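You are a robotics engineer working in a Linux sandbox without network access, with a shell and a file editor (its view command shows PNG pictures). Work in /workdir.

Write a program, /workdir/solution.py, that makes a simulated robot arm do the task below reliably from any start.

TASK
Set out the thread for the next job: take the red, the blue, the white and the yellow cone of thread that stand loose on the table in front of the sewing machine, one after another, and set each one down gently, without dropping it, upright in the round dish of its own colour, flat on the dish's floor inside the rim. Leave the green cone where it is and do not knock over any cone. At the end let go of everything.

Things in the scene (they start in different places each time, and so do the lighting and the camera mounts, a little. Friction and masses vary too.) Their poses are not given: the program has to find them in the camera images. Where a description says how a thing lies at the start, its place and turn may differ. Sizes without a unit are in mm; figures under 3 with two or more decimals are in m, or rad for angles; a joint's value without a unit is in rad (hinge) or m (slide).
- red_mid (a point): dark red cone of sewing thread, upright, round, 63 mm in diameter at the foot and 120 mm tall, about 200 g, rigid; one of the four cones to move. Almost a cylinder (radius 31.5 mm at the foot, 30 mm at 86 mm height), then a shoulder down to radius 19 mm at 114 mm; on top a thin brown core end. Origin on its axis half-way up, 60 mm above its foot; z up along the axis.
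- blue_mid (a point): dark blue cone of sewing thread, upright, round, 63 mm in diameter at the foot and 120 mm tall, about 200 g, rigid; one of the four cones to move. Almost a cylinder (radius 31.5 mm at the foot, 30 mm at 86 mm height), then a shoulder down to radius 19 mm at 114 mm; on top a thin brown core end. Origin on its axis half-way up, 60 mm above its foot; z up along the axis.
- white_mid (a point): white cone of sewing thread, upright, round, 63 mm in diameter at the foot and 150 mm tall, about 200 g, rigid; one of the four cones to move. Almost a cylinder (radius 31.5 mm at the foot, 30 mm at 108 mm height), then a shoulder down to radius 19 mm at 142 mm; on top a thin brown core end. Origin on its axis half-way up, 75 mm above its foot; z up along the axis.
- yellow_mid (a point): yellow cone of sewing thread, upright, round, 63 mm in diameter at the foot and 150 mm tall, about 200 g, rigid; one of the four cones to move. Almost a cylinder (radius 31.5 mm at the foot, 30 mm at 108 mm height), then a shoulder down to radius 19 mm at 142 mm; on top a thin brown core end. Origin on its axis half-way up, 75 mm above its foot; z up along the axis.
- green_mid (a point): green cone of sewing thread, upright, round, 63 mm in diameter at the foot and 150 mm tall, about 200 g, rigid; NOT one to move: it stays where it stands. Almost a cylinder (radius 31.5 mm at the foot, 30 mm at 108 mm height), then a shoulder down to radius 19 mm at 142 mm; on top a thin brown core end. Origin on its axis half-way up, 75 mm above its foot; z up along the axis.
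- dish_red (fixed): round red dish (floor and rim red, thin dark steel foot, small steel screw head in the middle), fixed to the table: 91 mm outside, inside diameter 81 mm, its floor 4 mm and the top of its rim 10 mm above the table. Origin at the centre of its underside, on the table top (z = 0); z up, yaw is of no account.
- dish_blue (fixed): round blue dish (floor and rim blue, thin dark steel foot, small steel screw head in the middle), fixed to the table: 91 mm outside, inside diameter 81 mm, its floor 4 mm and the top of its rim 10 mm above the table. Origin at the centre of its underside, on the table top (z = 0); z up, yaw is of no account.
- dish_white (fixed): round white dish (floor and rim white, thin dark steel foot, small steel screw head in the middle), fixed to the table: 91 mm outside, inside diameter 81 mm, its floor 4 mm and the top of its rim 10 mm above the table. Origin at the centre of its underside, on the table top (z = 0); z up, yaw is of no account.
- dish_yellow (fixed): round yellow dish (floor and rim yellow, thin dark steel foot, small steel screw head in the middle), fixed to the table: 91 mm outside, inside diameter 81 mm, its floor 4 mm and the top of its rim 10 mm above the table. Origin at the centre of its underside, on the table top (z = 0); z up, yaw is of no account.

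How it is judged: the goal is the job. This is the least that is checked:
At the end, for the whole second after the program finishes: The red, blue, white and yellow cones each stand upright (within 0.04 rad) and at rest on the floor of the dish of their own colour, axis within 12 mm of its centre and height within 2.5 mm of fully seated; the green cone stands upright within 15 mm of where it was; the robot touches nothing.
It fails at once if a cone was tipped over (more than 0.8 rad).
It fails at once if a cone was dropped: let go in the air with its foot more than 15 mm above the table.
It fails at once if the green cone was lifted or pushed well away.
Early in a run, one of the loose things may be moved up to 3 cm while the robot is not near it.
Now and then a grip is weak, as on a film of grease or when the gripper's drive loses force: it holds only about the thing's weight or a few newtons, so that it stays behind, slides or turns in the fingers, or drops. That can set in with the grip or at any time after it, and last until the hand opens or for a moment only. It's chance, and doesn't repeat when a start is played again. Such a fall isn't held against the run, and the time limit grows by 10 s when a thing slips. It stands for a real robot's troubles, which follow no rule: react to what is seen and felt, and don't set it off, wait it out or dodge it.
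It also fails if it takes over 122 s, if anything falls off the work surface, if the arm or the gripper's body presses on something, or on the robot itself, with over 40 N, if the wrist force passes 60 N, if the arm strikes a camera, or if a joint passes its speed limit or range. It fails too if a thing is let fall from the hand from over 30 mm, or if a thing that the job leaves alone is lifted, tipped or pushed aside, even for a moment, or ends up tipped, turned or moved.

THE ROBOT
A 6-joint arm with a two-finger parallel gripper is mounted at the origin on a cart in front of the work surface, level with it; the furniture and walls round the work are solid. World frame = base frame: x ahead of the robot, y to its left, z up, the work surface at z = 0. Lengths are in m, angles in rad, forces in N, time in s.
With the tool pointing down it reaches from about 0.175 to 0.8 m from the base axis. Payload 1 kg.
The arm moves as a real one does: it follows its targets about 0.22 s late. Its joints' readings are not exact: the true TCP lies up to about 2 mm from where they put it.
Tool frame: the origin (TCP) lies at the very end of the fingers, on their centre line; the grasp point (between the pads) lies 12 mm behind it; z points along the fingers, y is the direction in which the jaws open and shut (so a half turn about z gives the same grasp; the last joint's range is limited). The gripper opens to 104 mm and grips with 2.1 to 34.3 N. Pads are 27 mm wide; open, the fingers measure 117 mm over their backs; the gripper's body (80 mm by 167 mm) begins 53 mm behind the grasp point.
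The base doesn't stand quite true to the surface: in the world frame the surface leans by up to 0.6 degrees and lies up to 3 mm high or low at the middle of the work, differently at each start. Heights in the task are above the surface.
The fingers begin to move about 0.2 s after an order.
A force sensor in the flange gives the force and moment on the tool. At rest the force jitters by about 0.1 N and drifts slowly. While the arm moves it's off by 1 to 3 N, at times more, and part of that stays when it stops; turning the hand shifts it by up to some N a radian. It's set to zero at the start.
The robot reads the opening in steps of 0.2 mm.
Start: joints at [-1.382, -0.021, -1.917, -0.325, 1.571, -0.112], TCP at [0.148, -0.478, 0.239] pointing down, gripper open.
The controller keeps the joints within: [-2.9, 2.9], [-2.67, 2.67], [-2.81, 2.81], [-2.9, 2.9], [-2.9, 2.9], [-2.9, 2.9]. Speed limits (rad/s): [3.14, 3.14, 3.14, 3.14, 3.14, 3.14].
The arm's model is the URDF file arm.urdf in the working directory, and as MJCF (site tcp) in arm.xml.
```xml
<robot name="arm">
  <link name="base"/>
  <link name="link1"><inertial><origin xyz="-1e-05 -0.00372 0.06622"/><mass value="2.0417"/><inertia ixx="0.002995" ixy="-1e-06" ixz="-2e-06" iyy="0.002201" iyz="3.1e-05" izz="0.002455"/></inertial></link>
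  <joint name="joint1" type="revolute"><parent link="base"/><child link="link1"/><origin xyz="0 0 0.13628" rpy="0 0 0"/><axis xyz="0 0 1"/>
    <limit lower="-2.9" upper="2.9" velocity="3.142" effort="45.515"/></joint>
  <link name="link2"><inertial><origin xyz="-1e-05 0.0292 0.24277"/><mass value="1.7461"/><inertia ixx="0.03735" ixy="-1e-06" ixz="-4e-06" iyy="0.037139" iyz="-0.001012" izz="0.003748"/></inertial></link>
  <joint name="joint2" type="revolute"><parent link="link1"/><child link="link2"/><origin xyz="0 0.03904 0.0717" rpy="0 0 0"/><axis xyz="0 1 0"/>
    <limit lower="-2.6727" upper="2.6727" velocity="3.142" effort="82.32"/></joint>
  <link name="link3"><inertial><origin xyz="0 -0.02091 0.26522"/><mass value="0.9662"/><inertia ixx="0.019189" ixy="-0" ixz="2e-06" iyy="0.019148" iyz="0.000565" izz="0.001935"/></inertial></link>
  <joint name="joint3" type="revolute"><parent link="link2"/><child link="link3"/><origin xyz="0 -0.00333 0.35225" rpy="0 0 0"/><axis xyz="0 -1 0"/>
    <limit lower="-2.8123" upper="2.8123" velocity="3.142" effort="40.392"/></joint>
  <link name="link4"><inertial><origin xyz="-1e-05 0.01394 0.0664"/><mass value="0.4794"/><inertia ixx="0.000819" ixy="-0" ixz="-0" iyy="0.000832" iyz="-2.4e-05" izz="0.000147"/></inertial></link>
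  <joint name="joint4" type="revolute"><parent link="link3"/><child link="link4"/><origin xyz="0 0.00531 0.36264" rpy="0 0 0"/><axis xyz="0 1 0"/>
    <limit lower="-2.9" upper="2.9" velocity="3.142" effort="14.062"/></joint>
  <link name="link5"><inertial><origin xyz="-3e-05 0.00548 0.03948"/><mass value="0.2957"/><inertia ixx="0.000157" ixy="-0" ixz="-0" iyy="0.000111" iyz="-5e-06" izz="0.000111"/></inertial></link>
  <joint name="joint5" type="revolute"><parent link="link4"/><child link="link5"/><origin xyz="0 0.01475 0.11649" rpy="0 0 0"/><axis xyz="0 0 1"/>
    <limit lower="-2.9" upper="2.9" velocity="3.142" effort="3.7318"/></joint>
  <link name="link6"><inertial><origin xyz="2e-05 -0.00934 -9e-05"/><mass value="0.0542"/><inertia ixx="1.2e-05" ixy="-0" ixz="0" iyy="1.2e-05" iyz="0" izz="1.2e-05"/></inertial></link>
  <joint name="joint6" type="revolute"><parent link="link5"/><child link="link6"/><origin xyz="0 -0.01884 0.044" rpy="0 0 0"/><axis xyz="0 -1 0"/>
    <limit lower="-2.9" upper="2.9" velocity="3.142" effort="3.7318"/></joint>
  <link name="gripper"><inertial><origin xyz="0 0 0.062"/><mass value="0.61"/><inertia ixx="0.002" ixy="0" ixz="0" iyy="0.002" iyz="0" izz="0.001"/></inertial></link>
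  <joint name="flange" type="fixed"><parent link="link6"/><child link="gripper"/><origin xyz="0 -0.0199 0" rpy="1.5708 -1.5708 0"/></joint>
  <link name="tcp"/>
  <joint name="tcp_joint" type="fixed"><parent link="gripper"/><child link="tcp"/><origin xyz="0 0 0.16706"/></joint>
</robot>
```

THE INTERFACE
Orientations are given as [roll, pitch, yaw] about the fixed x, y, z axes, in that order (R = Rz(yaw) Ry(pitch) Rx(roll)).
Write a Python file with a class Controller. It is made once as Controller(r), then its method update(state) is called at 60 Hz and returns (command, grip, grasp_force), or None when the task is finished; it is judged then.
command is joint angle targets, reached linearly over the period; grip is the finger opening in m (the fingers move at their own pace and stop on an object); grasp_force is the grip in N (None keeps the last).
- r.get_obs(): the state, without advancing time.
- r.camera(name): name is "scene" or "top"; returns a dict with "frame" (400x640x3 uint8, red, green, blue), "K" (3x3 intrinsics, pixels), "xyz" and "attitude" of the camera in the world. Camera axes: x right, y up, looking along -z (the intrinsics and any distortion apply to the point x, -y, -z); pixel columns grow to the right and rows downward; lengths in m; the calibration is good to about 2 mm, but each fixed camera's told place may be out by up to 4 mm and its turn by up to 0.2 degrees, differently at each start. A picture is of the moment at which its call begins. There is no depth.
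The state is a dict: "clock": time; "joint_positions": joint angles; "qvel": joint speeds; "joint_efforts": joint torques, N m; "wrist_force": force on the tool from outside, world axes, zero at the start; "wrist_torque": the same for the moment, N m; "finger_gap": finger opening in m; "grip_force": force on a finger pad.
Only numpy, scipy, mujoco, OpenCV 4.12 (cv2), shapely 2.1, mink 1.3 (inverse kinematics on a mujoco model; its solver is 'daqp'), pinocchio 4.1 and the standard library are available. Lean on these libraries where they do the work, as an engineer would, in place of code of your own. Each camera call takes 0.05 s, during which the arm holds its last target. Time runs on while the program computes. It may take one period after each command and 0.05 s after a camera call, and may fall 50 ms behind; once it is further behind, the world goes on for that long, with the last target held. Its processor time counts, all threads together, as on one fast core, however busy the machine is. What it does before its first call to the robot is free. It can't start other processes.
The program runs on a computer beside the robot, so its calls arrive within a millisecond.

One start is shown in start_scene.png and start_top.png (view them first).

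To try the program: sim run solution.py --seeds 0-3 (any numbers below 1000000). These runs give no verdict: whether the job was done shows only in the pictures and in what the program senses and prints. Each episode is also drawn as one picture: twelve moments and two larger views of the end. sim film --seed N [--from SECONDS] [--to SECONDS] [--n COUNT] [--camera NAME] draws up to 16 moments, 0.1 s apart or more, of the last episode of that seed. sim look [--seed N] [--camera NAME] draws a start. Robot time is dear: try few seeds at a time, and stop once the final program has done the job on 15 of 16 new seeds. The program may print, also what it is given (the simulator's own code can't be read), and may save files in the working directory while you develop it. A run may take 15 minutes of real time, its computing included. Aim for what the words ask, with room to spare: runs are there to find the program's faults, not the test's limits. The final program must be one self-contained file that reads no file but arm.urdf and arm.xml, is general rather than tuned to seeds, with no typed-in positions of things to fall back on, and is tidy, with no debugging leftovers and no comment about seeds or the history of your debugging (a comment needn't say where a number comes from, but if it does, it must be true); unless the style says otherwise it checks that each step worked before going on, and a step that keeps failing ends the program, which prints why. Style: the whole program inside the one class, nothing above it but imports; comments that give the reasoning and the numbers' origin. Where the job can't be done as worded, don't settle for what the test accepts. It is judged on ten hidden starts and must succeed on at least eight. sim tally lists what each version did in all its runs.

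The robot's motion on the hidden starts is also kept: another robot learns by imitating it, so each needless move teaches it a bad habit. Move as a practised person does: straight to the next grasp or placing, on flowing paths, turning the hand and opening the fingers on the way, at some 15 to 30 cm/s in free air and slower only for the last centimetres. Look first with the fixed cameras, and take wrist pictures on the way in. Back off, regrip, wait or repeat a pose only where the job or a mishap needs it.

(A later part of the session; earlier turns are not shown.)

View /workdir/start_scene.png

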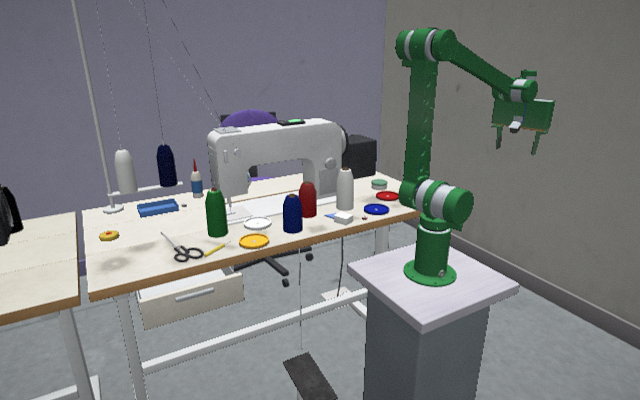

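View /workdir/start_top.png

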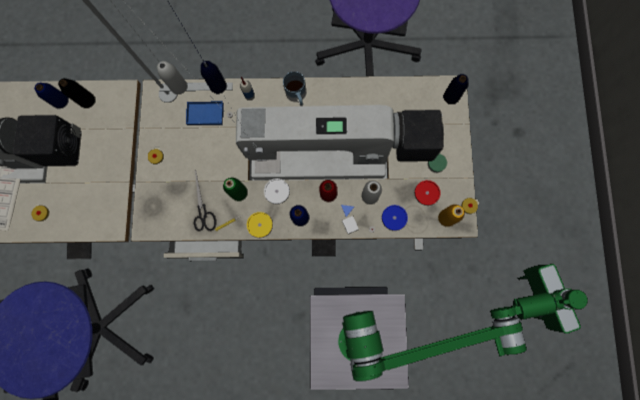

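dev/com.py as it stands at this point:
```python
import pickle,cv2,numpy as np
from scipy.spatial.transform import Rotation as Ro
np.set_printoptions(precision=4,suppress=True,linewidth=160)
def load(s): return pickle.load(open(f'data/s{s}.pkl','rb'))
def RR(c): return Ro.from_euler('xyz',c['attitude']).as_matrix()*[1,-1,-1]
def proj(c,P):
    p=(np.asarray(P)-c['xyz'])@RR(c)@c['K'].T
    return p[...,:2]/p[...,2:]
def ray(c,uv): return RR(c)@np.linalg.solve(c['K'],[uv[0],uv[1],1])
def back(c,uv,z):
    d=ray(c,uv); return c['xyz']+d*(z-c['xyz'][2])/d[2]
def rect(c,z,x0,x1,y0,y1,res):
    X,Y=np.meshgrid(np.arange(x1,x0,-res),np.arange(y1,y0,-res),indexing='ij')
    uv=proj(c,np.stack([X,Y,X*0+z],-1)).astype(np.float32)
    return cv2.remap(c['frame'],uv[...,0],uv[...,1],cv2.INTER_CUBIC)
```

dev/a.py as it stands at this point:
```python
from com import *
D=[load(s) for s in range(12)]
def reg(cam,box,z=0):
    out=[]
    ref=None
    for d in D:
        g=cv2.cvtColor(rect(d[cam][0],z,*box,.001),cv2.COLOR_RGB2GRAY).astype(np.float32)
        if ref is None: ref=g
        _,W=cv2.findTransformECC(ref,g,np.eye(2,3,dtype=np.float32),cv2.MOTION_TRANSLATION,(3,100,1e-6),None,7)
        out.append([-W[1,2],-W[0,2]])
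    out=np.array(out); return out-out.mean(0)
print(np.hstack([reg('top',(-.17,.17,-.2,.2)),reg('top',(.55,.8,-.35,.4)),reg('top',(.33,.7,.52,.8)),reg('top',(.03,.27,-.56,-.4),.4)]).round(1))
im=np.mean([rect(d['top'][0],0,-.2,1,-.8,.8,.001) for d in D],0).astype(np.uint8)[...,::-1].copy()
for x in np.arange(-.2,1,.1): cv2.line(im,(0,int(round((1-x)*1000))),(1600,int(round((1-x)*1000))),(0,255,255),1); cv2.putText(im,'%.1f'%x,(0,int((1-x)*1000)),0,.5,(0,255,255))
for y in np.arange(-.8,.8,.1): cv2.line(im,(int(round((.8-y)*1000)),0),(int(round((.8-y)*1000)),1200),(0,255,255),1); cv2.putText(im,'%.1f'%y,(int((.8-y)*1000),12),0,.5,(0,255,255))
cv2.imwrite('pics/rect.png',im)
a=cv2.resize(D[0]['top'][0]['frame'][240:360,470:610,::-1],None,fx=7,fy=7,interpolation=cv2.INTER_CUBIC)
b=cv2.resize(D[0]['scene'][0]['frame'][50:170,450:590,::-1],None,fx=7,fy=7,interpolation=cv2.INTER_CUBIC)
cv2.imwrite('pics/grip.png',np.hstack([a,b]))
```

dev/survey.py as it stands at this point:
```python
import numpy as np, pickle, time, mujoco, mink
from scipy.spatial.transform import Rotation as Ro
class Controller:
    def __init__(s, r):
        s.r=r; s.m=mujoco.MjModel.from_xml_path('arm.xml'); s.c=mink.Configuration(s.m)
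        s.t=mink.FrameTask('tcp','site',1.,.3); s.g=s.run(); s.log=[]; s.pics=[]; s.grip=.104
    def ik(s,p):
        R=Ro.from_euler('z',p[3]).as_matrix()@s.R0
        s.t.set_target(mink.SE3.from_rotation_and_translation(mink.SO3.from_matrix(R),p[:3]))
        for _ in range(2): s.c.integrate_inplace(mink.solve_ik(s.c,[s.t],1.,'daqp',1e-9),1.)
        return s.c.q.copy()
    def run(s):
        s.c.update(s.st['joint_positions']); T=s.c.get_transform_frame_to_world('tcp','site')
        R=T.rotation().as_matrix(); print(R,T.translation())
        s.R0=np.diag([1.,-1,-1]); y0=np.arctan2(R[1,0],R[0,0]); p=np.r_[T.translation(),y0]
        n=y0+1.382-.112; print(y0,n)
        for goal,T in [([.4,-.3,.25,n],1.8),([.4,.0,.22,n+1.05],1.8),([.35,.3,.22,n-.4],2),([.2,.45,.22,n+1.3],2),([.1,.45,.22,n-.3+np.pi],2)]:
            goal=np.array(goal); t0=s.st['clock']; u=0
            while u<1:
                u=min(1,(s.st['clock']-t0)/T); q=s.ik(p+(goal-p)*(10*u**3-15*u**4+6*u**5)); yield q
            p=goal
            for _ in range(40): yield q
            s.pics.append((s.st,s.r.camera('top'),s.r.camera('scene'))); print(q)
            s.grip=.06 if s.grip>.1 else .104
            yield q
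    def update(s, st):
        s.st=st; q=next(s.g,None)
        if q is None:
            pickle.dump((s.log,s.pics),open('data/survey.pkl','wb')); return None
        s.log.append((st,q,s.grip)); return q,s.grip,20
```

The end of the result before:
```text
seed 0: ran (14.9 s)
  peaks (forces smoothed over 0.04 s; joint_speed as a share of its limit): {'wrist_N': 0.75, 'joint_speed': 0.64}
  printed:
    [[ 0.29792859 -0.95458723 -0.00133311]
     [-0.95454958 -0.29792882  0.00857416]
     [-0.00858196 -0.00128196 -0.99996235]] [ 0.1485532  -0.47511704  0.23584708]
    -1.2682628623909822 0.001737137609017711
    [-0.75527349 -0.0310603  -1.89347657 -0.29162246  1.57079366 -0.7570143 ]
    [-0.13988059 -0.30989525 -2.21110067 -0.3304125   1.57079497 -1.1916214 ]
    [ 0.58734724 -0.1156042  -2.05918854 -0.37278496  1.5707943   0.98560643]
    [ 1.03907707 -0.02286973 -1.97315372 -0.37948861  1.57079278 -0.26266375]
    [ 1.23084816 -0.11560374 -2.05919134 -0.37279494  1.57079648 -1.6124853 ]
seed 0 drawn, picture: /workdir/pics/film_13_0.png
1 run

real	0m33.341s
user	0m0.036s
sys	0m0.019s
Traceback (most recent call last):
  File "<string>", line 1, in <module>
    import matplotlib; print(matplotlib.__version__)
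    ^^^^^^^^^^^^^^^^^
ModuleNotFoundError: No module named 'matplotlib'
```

```bash
cd /workdir; ls data; cat >> dev/com.py <<'E'
import mujoco
_m=mujoco.MjModel.from_xml_path('arm.xml'); _d=mujoco.MjData(_m)
def fk(q):
    _d.qpos[:]=q; mujoco.mj_kinematics(_m,_d); return _d.site_xpos[0].copy(),_d.site_xmat[0].reshape(3,3).copy()
def plot(name,t,rows,W=1800,H=190):
    ims=[]
    for lab,Y in rows:
        Y=np.asarray(Y,float).reshape(len(t),-1); im=np.full((H,W,3),255,np.uint8); lo,hi=np.nanmin(Y),np.nanmax(Y)+1e-9
        X=(t-t[0])/(t[-1]-t[0])*(W-1)
        for s in np.arange(np.ceil(t[0]),t[-1]):
            x=int((s-t[0])/(t[-1]-t[0])*(W-1)); cv2.line(im,(x,0),(x,H),(225,)*3); cv2.putText(im,'%d'%s,(x,H-3),0,.35,(0,0,0))
        if lo<0<hi: y=int(H-8-(0-lo)/(hi-lo)*(H-16)); cv2.line(im,(0,y),(W,y),(190,)*3)
        for y,c in zip(Y.T,[(0,0,220),(0,150,0),(220,0,0),(0,160,255),(200,200,0),(200,0,200)]):
            cv2.polylines(im,[np.c_[X,H-8-(y-lo)/(hi-lo)*(H-16)].astype(np.int32)],False,c,1,cv2.LINE_AA)
        cv2.putText(im,'%s [%.4g, %.4g]'%(lab,lo,hi),(5,15),0,.5,(0,0,0)); im[-1]=0; ims.append(im)
    cv2.imwrite(name,np.vstack(ims))
E
cat > dev/b.py <<'E'
from com import *
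log,pics=pickle.load(open('data/survey.pkl','rb'))
t=np.array([l[0]['clock'] for l in log]); g=lambda k:np.array([l[0][k] for l in log])
P=np.array([fk(q)[0] for q in g('joint_positions')]); C=np.array([fk(l[1])[0] for l in log])
Cd=np.array([np.interp(t-.22,t,c) for c in C.T]).T
plot('pics/p.png',t,[('P',P),('err mm',(P-Cd)*1e3),('F',g('wrist_force')),('T',g('wrist_torque')),('gap',np.c_[g('finger_gap'),[l[2] for l in log]]),('gf',g('grip_force')),('dt',np.gradient(t))])
rows=[[],[]]
for st,*cs in pics:
    p,R=fk(st['joint_positions'])
    for k,c in enumerate(cs):
        u,v=proj(c,p+[0,0,.1]); M=np.array([[3.2,0,190-3.2*u],[0,3.2,210-3.2*v]])
        im=cv2.warpAffine(c['frame'][...,::-1],M,(380,420),flags=cv2.INTER_CUBIC)
        for z,a in((-.065,.04),(-.15,.022)):
            B=np.array([[a,.0835,z],[a,-.0835,z],[-a,-.0835,z],[-a,.0835,z]])@R.T+p
            cv2.polylines(im,[(proj(c,B)*3.2+M[:,2]).astype(np.int32)],True,(0,255,255),1)
        rows[k].append(im)
cv2.imwrite('pics/g.png',np.vstack([np.hstack(r) for r in rows]))
E
python dev/b.py
```

View /workdir/pics/p.png

View /workdir/pics/g.png

```text
s0.pkl
s1.pkl
s10.pkl
s11.pkl
s2.pkl
s3.pkl
s4.pkl
s5.pkl
s6.pkl
s7.pkl
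s8.pkl
s9.pkl
survey.pkl
```

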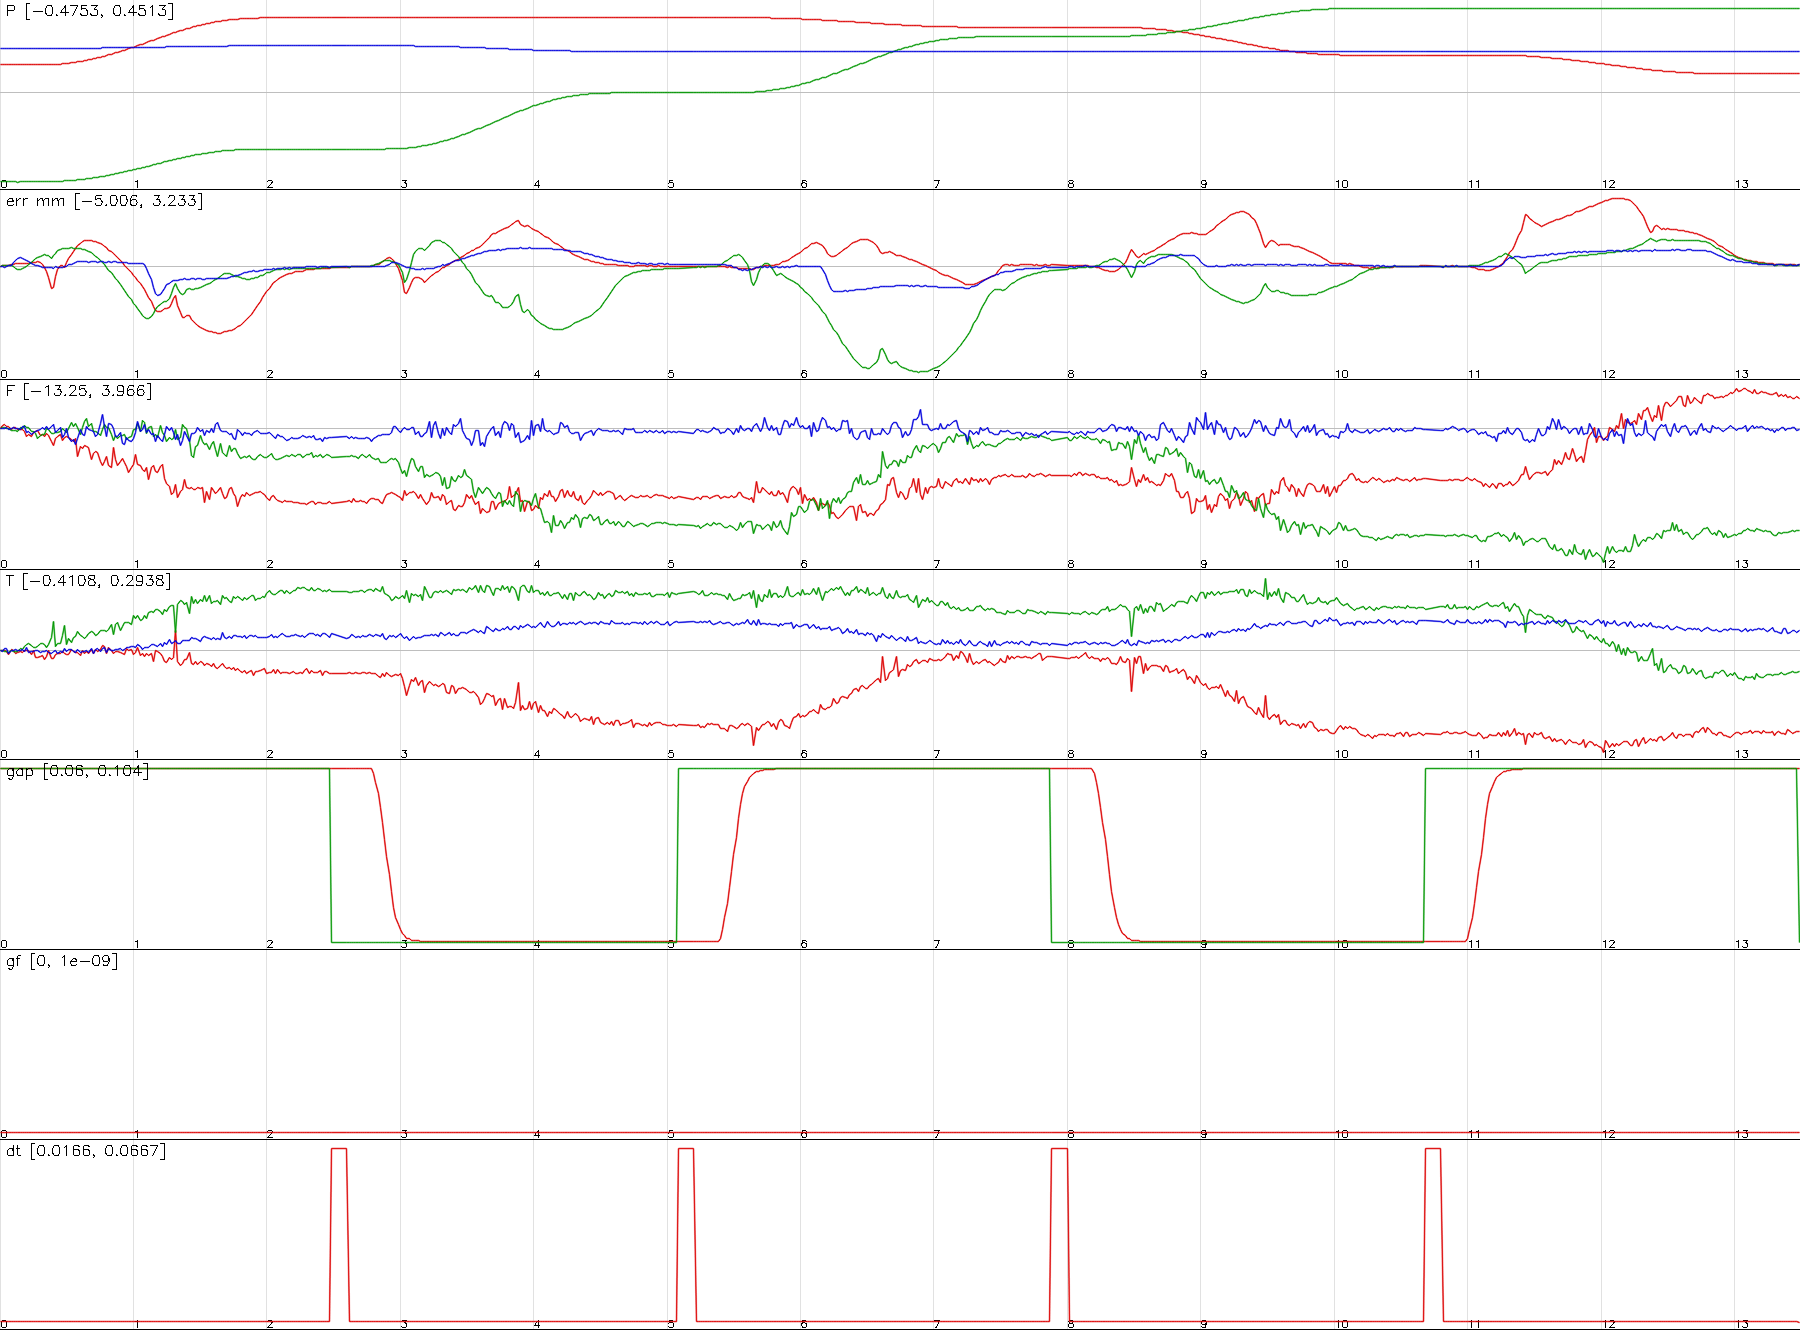

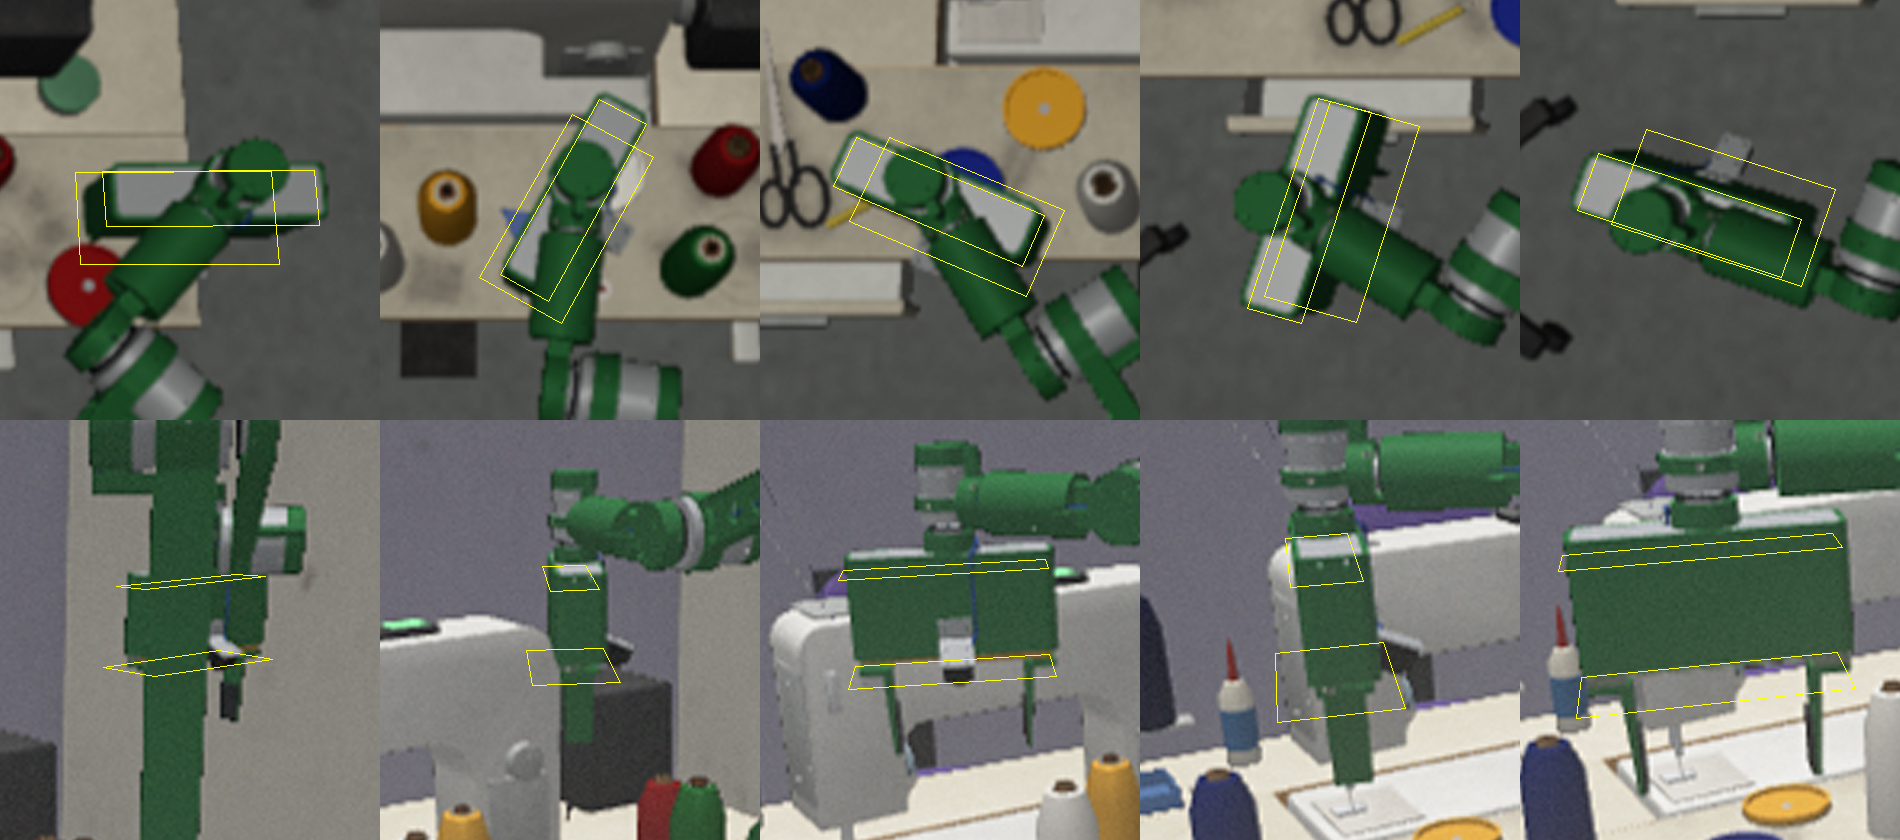

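```bash
cd /workdir; cat > dev/c.py <<'E'
from com import *
import com, itertools
log,pics=pickle.load(open('data/survey.pkl','rb'))
D=[load(s) for s in range(12)]
al=[(d['state'],d['top'][0],d['scene'][0]) for d in D]
def plane(c,st,o,a,b,ra,rb):
    p,R=fk(st['joint_positions']); A,B=np.meshgrid(np.arange(*ra,.00025),np.arange(*rb,.00025))
    P=(np.array(o)+A[...,None]*a+B[...,None]*b)@R.T+p; uv=proj(c,P).astype(np.float32)
    return cv2.remap(c['frame'][...,::-1],uv[...,0],uv[...,1],cv2.INTER_CUBIC)
def grid(im):
    im=im.astype(np.uint8).copy(); im[::40,::4]=(0,255,255); im[::4,::40]=(0,255,255); return im
a=grid(np.mean([plane(s,st,[-.023,0,0],[0,1,0],[0,0,1],(-.11,.11),(-.19,.01)) for st,t,s in al],0))
b=grid(plane(pics[3][2],pics[3][0],[0,0,0],[1,0,0],[0,0,1],(-.11,.11),(-.19,.01)))
c=grid(np.mean([plane(t,st,[0,0,-.16],[0,1,0],[1,0,0],(-.11,.11),(-.05,.05)) for st,t,s in al],0))
d=grid(plane(pics[3][1],pics[3][0],[0,0,-.16],[0,1,0],[1,0,0],(-.11,.11),(-.05,.05)))
cv2.imwrite('pics/g.png',np.vstack([np.hstack([a,b]),np.hstack([c,d])]))
E
python dev/c.py
```

View /workdir/pics/g.png

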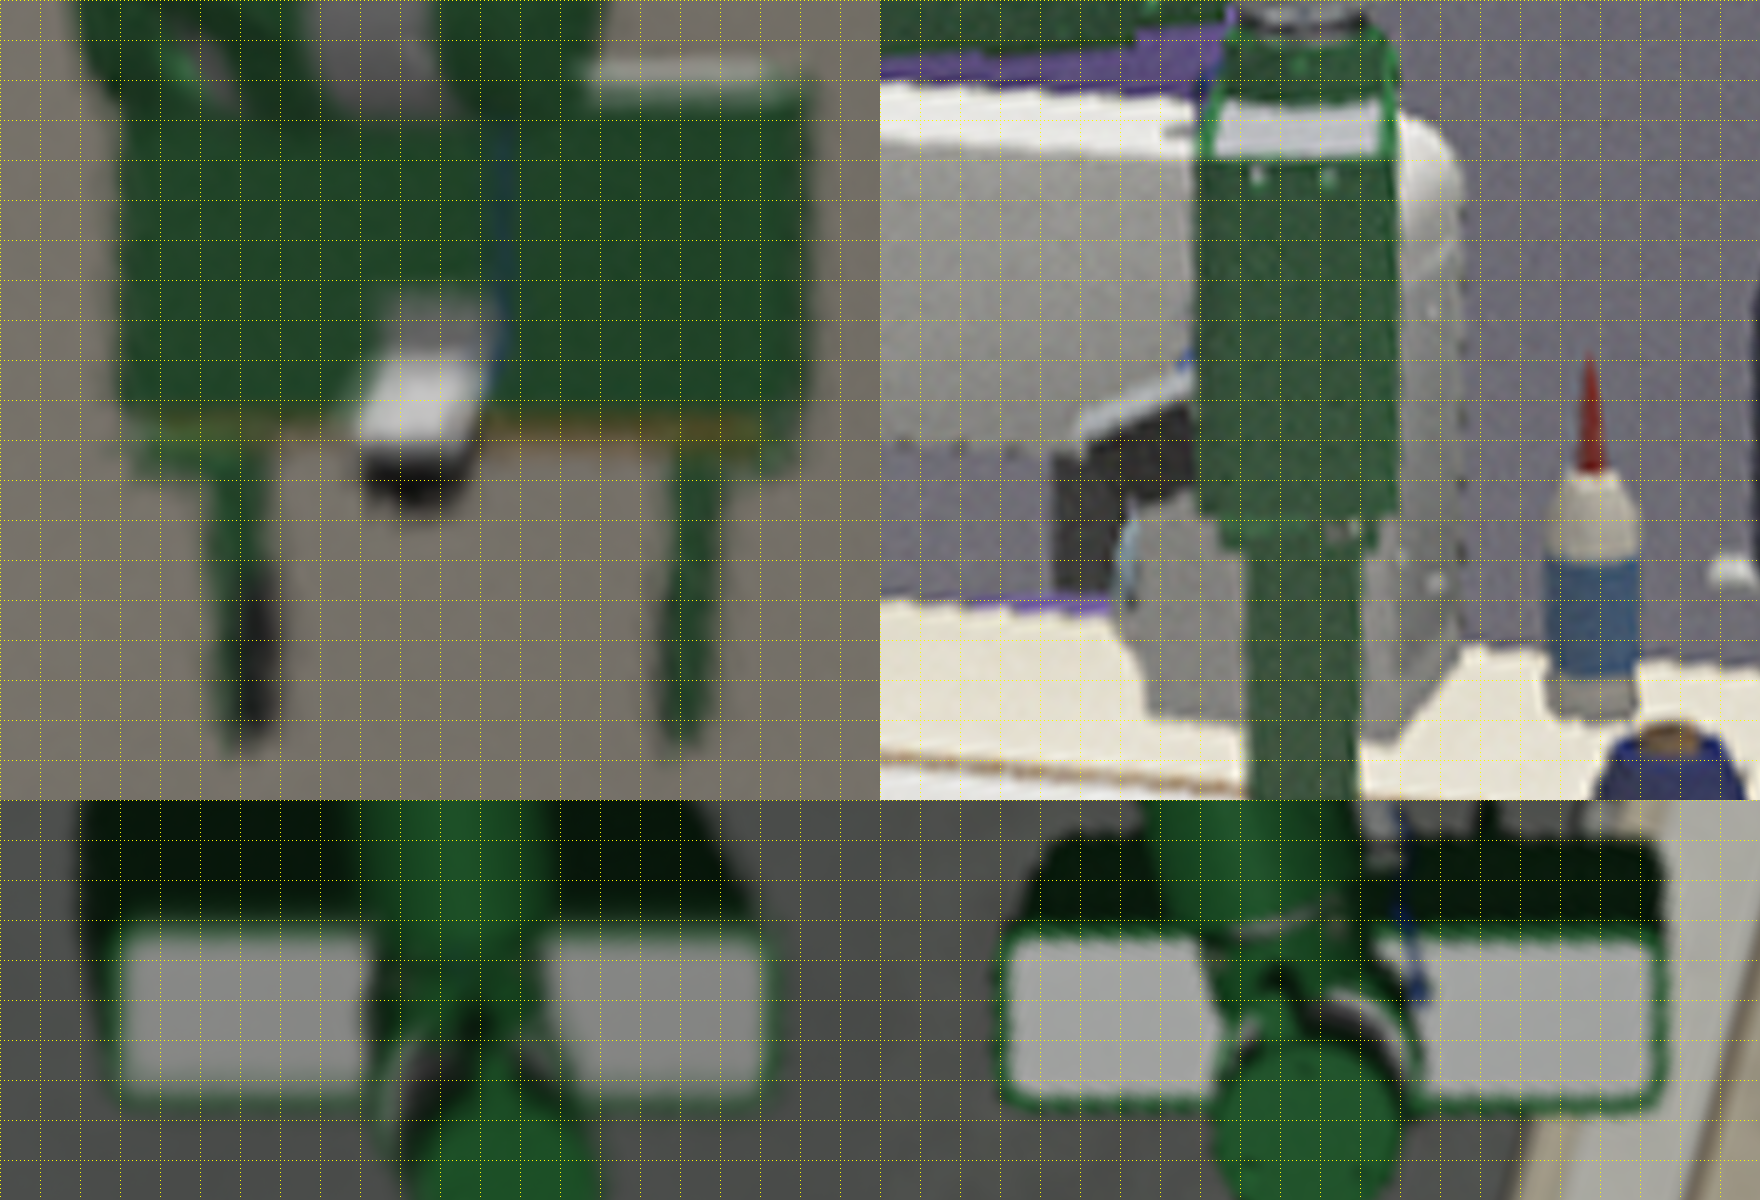

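```bash
cd /workdir; cat > dev/p1.py <<'E'
import itertools
from collections import deque
from types import SimpleNamespace

import cv2
import mink
import mujoco
import numpy as np
import shapely
from scipy.optimize import least_squares
from scipy.spatial.transform import Rotation


class Controller:
    """Sets four cones of thread into the dishes of their colours.

    Things are found by fitting their known outlines to the fixed cameras' pictures, and the
    cameras' poses are corrected against the robot's own hand. Each cone is taken from above,
    carried no higher than its neighbours demand, lowered until the wrist feels the dish, and
    afterwards checked by camera. The job is a generator that yields once per control period.
    """

    # ---- The things, from the task's description; profiles are (radius, height) pairs.
    JOB = ("red", "blue", "white", "yellow")
    SHORT = ((0.0315, 0.0), (0.030, 0.086), (0.019, 0.114), (0.010, 0.120))
    TALL = ((0.0315, 0.0), (0.030, 0.108), (0.019, 0.142), (0.010, 0.150))
    PROFILE = {"red": SHORT, "blue": SHORT, "white": TALL, "yellow": TALL, "green": TALL}
    RADIUS = 0.0315
    DISH_RADIUS, DISH_FLOOR, DISH_RIM = 0.0455, 0.004, 0.010
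    DISH_PLAY = 0.009               # (81 mm inside - 63 mm foot) / 2
    HUE = {"red": 0, "yellow": 44, "green": 125, "blue": 232}       # degrees

    # ---- The fixed furniture, measured in the cameras' pictures.
    TABLE_FRONT, TABLE_RIGHT, TABLE_LEFT = 0.34, -0.42, 0.78
    MACHINE_FRONT = 0.585           # its knobs and motor; the casing begins at 0.60

    # ---- The robot. Boxes are (low corner, high corner), measured in the pictures.
    # The light plate on top of the hand and the hand's dark body, in the flange's frame.
    HAND_PLATE = ((-0.020, -0.080, 0.0), (0.020, 0.080, 0.0))
    HAND_BODY = ((-0.0235, -0.0835, 0.002), (0.0235, 0.0835, 0.090))
    # Generous boxes round the links, to tell what the arm hides from a camera.
    LINK_BOXES = (("link1", (-0.06, -0.09, -0.14), (0.06, 0.12, 0.13)),
                  ("link2", (-0.05, -0.01, -0.05), (0.05, 0.07, 0.40)),
                  ("link2", (-0.05, -0.09, 0.30), (0.05, 0.07, 0.40)),
                  ("link3", (-0.04, -0.07, -0.04), (0.04, -0.01, 0.40)),
                  ("link3", (-0.04, -0.07, 0.32), (0.04, 0.04, 0.40)),
                  ("link4", (-0.03, -0.015, -0.03), (0.03, 0.045, 0.19)),
                  ("gripper", (-0.025, -0.025, -0.09), (0.025, 0.025, 0.0)),
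                  ("gripper", (-0.027, -0.087, 0.0), (0.027, 0.087, 0.102)),
                  ("gripper", (-0.06, -0.02, 0.06), (0.0, 0.02, 0.107)),
                  ("gripper", (-0.016, -0.066, 0.1), (0.016, 0.066, 0.17)))
#MOTION_CONSTANTS
    def __init__(self, r):
        self.r = r
        self.model = mujoco.MjModel.from_xml_path("arm.xml")
        self.data = mujoco.MjData(self.model)
        self.camera_fix = {"top": np.zeros(6), "scene": np.zeros(6)}    # shift, turn
        self.plane = np.zeros(3)    # the table's height at the middle of the work, and slopes
        self.middle = np.zeros(2)
        self.dishes = {}            # colour: x, y
        self.cones = {}             # colour: x, y of the foot, and lean towards x, y in rad
        self.cone_shape = {c: self.revolve(p) for c, p in self.PROFILE.items()}
#MOTION_INIT
    # ------------------------------------------------------------------ geometry

    @staticmethod
    def revolve(profile):
        turn = np.linspace(0, 2 * np.pi, 32, endpoint=False)
        return np.vstack([np.c_[r * np.cos(turn), r * np.sin(turn), np.full(32, z)]
                          for r, z in profile])

    def height(self, colour):
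        return self.PROFILE[colour][-1][1]

    def table_z(self, xy):
        return self.plane[0] + (xy[:2] - self.middle) @ self.plane[1:]

    def support_z(self, xy):
        """Height of the foot of a cone that stands here, on the table or in a dish."""
        in_dish = any(np.hypot(*(xy[:2] - dish)) < 2 * self.DISH_PLAY
                      for dish in self.dishes.values())
        return self.table_z(xy) + in_dish * self.DISH_FLOOR

    def cone_points(self, colour, pose):
        """Surface points of a cone resting on its support; upright if no lean is given."""
        points = self.cone_shape[colour]
        if len(pose) > 2:
            points = Rotation.from_rotvec([-pose[3], pose[2], 0]).apply(points)
        return points + [pose[0], pose[1], self.support_z(pose) - points[:, 2].min()]

    def dish_points(self, colour, xy):
        # The white dish's shaded side is no lighter than the table: only its top stands out.
        levels = [self.DISH_RIM] if colour == "white" else [0.002, self.DISH_RIM]
        return self.revolve([(self.DISH_RADIUS, z) for z in levels]) + [*xy, self.table_z(xy)]

    def link_points(self, joints, link, low, high):
        self.data.qpos[:] = joints
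        mujoco.mj_kinematics(self.model, self.data)
        body = self.data.body(link)
        corners = np.array(list(itertools.product(*zip(low, high))))
        return corners @ body.xmat.reshape(3, 3).T + body.xpos

    # ------------------------------------------------------------------ seeing

    def look(self, name):
        joints = self.r.get_obs()["joint_positions"]
        shot = self.r.camera(name)
        rgb = shot["frame"].astype(np.float32)
        red, green, blue = cv2.split(rgb)
        # In the least of its channels anything coloured is much darker than the pale table.
        return SimpleNamespace(
            name=name, joints=joints, K=shot["K"], xyz=shot["xyz"],
            axes=Rotation.from_euler("xyz", shot["attitude"]).as_matrix() * [1, -1, -1],
            pale=cv2.min(cv2.min(red, green), blue),
            hsv=cv2.cvtColor(cv2.blur(rgb, (3, 3)), cv2.COLOR_RGB2HSV),
            arm=[self.link_points(joints, *box) for box in self.LINK_BOXES])

    def project(self, view, points):
        fix = self.camera_fix[view.name]
        rays = (points - view.xyz - fix[:3]) @ (cv2.Rodrigues(fix[3:])[0] @ view.axes @ view.K.T)
        return rays[..., :2] / rays[..., 2:]

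    @staticmethod
    def pixels(image, uv):
        at = np.rint(uv).astype(int)
        return image[at[..., 1].clip(0, image.shape[0] - 1), at[..., 0].clip(0, image.shape[1] - 1)]

    def outline(self, view, points, count=48):
        """Evenly spaced pixels on a convex thing's outline, and their outward normals."""
        hull = cv2.convexHull(self.project(view, points).astype(np.float32))[:, 0].astype(float)
        sides = np.roll(hull, -1, axis=0) - hull
        lengths = np.hypot(*sides.T)
        ends = np.cumsum(lengths)
        along = (np.arange(count) + 0.5) / count * ends[-1]
        i = np.searchsorted(ends, along)
        tangent = sides[i] / lengths[i, None]
        uv = hull[i] + sides[i] - tangent * (ends[i] - along)[:, None]
        return uv, tangent[:, ::-1] * [1, -1]

    def in_sight(self, view, xy, colour=None):
        """Mask of the pixels in which neither the arm nor another cone hides a thing at xy."""
        distance = np.hypot(*(xy[:2] - view.xyz[:2]))
        nearer = [self.cone_points(c, pose) for c, pose in self.cones.items()
                  if c != colour and np.hypot(*(pose[:2] - view.xyz[:2])) < distance]
        mask = np.ones(view.pale.shape, np.uint8)
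        for points in view.arm + nearer:
            corners = np.rint(self.project(view, points)).astype(np.int32)
            cv2.fillConvexPoly(mask, cv2.convexHull(corners), 0)
        return cv2.erode(mask, np.ones((5, 5), np.uint8)) > 0

    def colour_mask(self, view, colour):
        hue, saturation, _ = cv2.split(view.hsv)
        if colour == "white":
            return (saturation < 0.25) & (view.pale > 30)
        off = np.abs(hue - self.HUE[colour])
        return (saturation > 0.3) & ((off < 22) | (off > 360 - 22))

    def match(self, view, points, coloured, sight, light, reach):
        """Slide an outline over the table; return the best share that fits, and its shift.

        A piece of outline fits if the colour is right just inside it and the brightness steps
        the right way across it. The grid's 3 mm are about a pixel.
        """
        uv, normal = self.outline(view, points, 32)
        steps = np.arange(-reach, reach + 1e-6, 0.003)
        shifts = np.stack(np.meshgrid(steps, steps, [0.0]), -1).reshape(-1, 3)
        centre = points.mean(0)
        moves = self.project(view, centre + shifts) - self.project(view, centre)
        likely = self.pixels(coloured, (uv - 2 * normal)[::4] + moves[:, None]).sum(1) >= 3
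        if not likely.any():
            return 0.0, np.zeros(2)
        uv = uv + moves[likely, None]
        inner, outer = uv - 1.5 * normal, uv + 1.5 * normal
        step = np.log((self.pixels(view.pale, outer) + 10) / (self.pixels(view.pale, inner) + 10))
        seen = self.pixels(sight, uv)
        fits = np.clip((-step if light else step) / 0.25, 0, 1) * self.pixels(coloured, inner)
        # Less than half an outline is too little evidence for a full score.
        score = (fits * seen).sum(1) / np.maximum(seen.sum(1), len(normal) / 2)
        return score.max(), shifts[likely][score > score.max() - 0.01, :2].mean(0)

    def edges(self, view, points, light=False, sight=None, reach=2.5):
        """Sub-pixel edges near an outline, as lines: their normals and distances."""
        uv, normal = self.outline(view, points)
        across = np.arange(-reach - 0.5, reach + 0.6, 0.25)
        at = (uv[:, None] + normal[:, None] * across[:, None]).astype(np.float32)
        profile = cv2.remap(view.pale, at[..., 0], at[..., 1], cv2.INTER_CUBIC)
        slope = (profile[:, 4:] - profile[:, :-4]) * (-1 if light else 1)
        across = across[2:-2]
        peak, strength = across[slope.argmax(1)], slope.max(1)
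        weight = (slope - 0.6 * strength[:, None]).clip(0) * (abs(across - peak[:, None]) <= 1)
        offset = weight @ across / (weight.sum(1) + 1e-9)
        good = (strength > 8) & (abs(peak) < reach)         # 8 grey levels: clear of the noise
        if sight is not None:
            good &= self.pixels(sight, uv)
        return normal[good], ((uv * normal).sum(1) + offset)[good]

    def misfit(self, view, points, edges):
        """Pixels by which a convex thing's outline reaches beyond each edge."""
        normal, distance = edges
        return (self.project(view, points) @ normal.T).max(0) - distance

    def search(self, view, colour, shape, light=False, sight=None):
        """Best place for shape(colour, xy) on the table in front of the machine."""
        coloured = self.colour_mask(view, colour)
        sight = np.ones_like(coloured) if sight is None else sight
        found = []
        # Within a tile of 9 cm the outline changes by less than a pixel.
        for tile in itertools.product(np.arange(self.TABLE_FRONT + 0.045, self.MACHINE_FRONT, 0.09),
                                      np.arange(self.TABLE_RIGHT + 0.045, self.TABLE_LEFT, 0.09)):
            tile = np.array(tile)
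            score, shift = self.match(view, shape(colour, tile), coloured, sight, light, 0.048)
            found.append((score, tile + shift))
        return max(found, key=lambda f: f[0])

    def survey(self):
        """Find every dish and cone, then correct the cameras and the table's plane."""
        top, scene = self.look("top"), self.look("scene")
        for colour in self.JOB:
            score, self.dishes[colour] = self.search(top, colour, self.dish_points, colour == "white")
            self.require(score > 0.5, f"cannot find the {colour} dish")
        for colour in self.PROFILE:
            score, xy = self.search(top, colour, self.cone_points)
            self.require(score > 0.5, f"cannot find the {colour} cone")
            self.cones[colour] = np.r_[xy, 0, 0]
        self.middle = np.mean(list(self.dishes.values()), axis=0)
        for reach in (3.5, 2.0):    # pixels: first as far as the cameras may be out
            self.adjust(top, scene, reach)
        self.top_view = top

    def adjust(self, top, scene, reach):
        """Fit both cameras, the table and all things together to the edges seen.

        As told, the top camera may be out by 9 mm on the table, which is all the play a cone
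        has in its dish. The hand, whose place the joints give, ties the cameras to the robot.
        """
        things = [(self.dish_points, c, xy, c == "white") for c, xy in self.dishes.items()]
        things += [(self.cone_points, c, pose[:2], False) for c, pose in self.cones.items()]
        sightings = []
        for shape, colour, xy, light in things:
            # From the side, white things are lost against the table and the machine.
            views = [top] if colour == "white" else [top, scene]
            sightings.append([(v, self.edges(v, shape(colour, xy), light, self.in_sight(v, xy), reach))
                              for v in views])
        hand = []
        for view, box, light in ((top, self.HAND_PLATE, True), (scene, self.HAND_BODY, False)):
            points = self.link_points(view.joints, "gripper", *box)
            hand.append((view, points, self.edges(view, points, light, None, reach)))
        # Standard deviations are the task's bounds over the root of 3; the things are free.
        spread = np.r_[np.tile(np.repeat([0.0023, 0.002], 3), 2), 0.0018, 0.005, 0.005,
                       np.full(2 * len(things), 0.05)]

        def store(values):
            self.camera_fix = {"top": values[:6], "scene": values[6:12]}
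            self.plane = values[12:15]
            for thing, xy in zip(things, values[15:].reshape(-1, 2)):
                thing[2][:] = xy

        def misfits(values):
            store(values)
            errors = [self.misfit(*sighting) for sighting in hand]
            for (shape, colour, xy, _), seen in zip(things, sightings):
                points = shape(colour, xy)
                errors += [self.misfit(view, points, edges) for view, edges in seen]
            return np.concatenate(errors)

        places = np.ravel([thing[2] for thing in things])
        start = np.r_[self.camera_fix["top"], self.camera_fix["scene"], self.plane, places]
        prior = np.r_[np.zeros(15), places]
        # Over a few pixels the problem is linear, so one Jacobian serves every reweighting.
        jacobian, base = approx_fprime(start, misfits, 1e-5), misfits(start)
        step = np.zeros_like(start)
        for scale in (3.0, 1.5, 0.8, 0.5, 0.4, 0.4):        # pixels; stray edges fade out
            weight = 1 / (1 + ((base + jacobian @ step) / scale) ** 2) / 0.6
            step = np.linalg.lstsq(np.vstack([jacobian * weight[:, None], np.diag(1 / spread)]),
                                   np.r_[-base * weight, (prior - start) / spread], rcond=None)[0]
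        store(start + step)

    @staticmethod
    def require(condition, reason):
        if not condition:
            raise RuntimeError(reason)
E
sed -i 's/import least_squares/import approx_fprime, least_squares/' dev/p1.py
cat > dev/t1.py <<'E'
from com import *
import time,sys
from p1 import Controller
class R:
    def __init__(s,d,k=0): s.d=d; s.k=k
    def get_obs(s): return s.d['state']
    def camera(s,n): return s.d[n][s.k]
def draw(c,v,frame,Z=3):
    im=cv2.resize(frame[...,::-1],None,fx=Z,fy=Z,interpolation=cv2.INTER_CUBIC)
    P=[c.cone_points(k,p) for k,p in c.cones.items()]+[c.dish_points(k,p) for k,p in c.dishes.items()]+[c.link_points(v.joints,'gripper',*(c.HAND_PLATE if v.name=='top' else c.HAND_BODY))]
    for p in P:
        for u in c.outline(v,p)[0]: cv2.circle(im,tuple(np.rint((u+.5)*Z-.5).astype(int).tolist()),1,(255,0,255),-1)
    for p in v.arm: cv2.polylines(im,[cv2.convexHull((c.project(v,p)*Z+1).astype(np.int32))],True,(0,255,255))
    return im
if __name__=='__main__':
  A=[];ref=None;E=[]
  for s in range(12):
    d=load(s); c=Controller(R(d)); sc=[]; o=c.search
    def f(*a,**k):
        r=o(*a,**k); sc.append(r[0]); return r
    c.search=f; t=time.process_time(); c.survey(); t=time.process_time()-t
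    A.append(np.r_[c.camera_fix['top'],c.camera_fix['scene'],c.plane]*1e3)
    print(s,'%.2f'%t,np.round(sc,2),A[-1].round(1))
    v=c.look('top'); G=[]
    for box in ((-.17,.17,-.2,.2),(.55,.8,-.35,.4),(.33,.7,.52,.8)):
        X,Y=np.meshgrid(np.arange(*box[:2],.001),np.arange(*box[2:],.001)); Zz=(c.plane[0]+(X-c.middle[0])*c.plane[1]+(Y-c.middle[1])*c.plane[2])*(box[0]>0)
        uv=c.project(v,np.stack([X,Y,Zz],-1)).astype(np.float32); G.append(cv2.remap(v.pale,uv[...,0],uv[...,1],cv2.INTER_CUBIC))
    ref=ref or G
    E.append(np.ravel([cv2.findTransformECC(a,b,np.eye(2,3,dtype=np.float32),0,(3,100,1e-6),None,7)[1][:,2] for a,b in zip(ref,G)]))
    if s==3: cv2.imwrite('pics/g.png',np.vstack([draw(c,v,d['top'][0]['frame'])[450:1170],draw(c,c.look('scene'),d['scene'][0]['frame'])[60:850]]))
  print(np.mean(A,0).round(1),np.std(A,0).round(1)); E=np.array(E); print((E-E.mean(0)).round(1),E.std(0))
E
OMP_NUM_THREADS=1 python dev/t1.py
```

View /workdir/pics/g.png

```text
0 0.87 [1.   1.   0.97 1.   1.   0.81 0.97 1.   0.91] [-0.6  0.4  1.3  0.   0.1 -2.3 -0.3  3.1  0.5 -0.3 -0.6  2.7 -1.7 -0.2  4.6]
1 0.79 [1.   1.   0.92 1.   1.   0.83 0.92 1.   0.75] [ 1.  -1.4  1.6 -2.3 -1.2 -1.  -2.4  1.4  0.5  0.4 -1.1 -1.  -2.3 -1.8  3.3]
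2 0.56 [1.   1.   0.96 1.   1.   0.91 0.78 1.   0.69] [-0.9  0.5  1.3 -0.2  0.8 -2.5 -2.2  0.9  1.4 -0.9 -1.4 -0.5 -3.1  3.4  5.7]
3 0.58 [1.   1.   0.99 1.   1.   0.81 0.99 1.   0.81] [-0.6  2.2  1.4  2.2 -0.4 -1.9 -1.3  0.7 -0.1 -0.2  0.8 -0.  -1.2  0.4  1.6]
4 0.76 [1.   1.   0.97 1.   1.   0.91 0.98 1.   0.75] [ 1.7 -1.5  3.  -1.9 -2.3 -1.2 -1.7  1.5  0.3 -0.   0.8 -0.  -0.6  2.  -4.8]
5 0.82 [1.   1.   0.93 1.   0.97 0.88 0.91 1.   0.91] [ 0.4  0.3  2.9 -0.3 -1.5 -2.  -2.2  0.7 -0.  -1.1  0.3 -0.4 -2.3 -0.4  3.9]
Traceback (most recent call last):
  File "/workdir/dev/t1.py", line 21, in <module>
    c.search=f; t=time.process_time(); c.survey(); t=time.process_time()-t
                                       ~~~~~~~~^^
  File "/workdir/dev/p1.py", line 223, in survey
    self.require(score > 0.5, f"cannot find the {colour} cone")
    ~~~~~~~~~~~~^^^^^^^^^^^^^^^^^^^^^^^^^^^^^^^^^^^^^^^^^^^^^^^
  File "/workdir/dev/p1.py", line 281, in require
    raise RuntimeError(reason)
RuntimeError: cannot find the green cone
```

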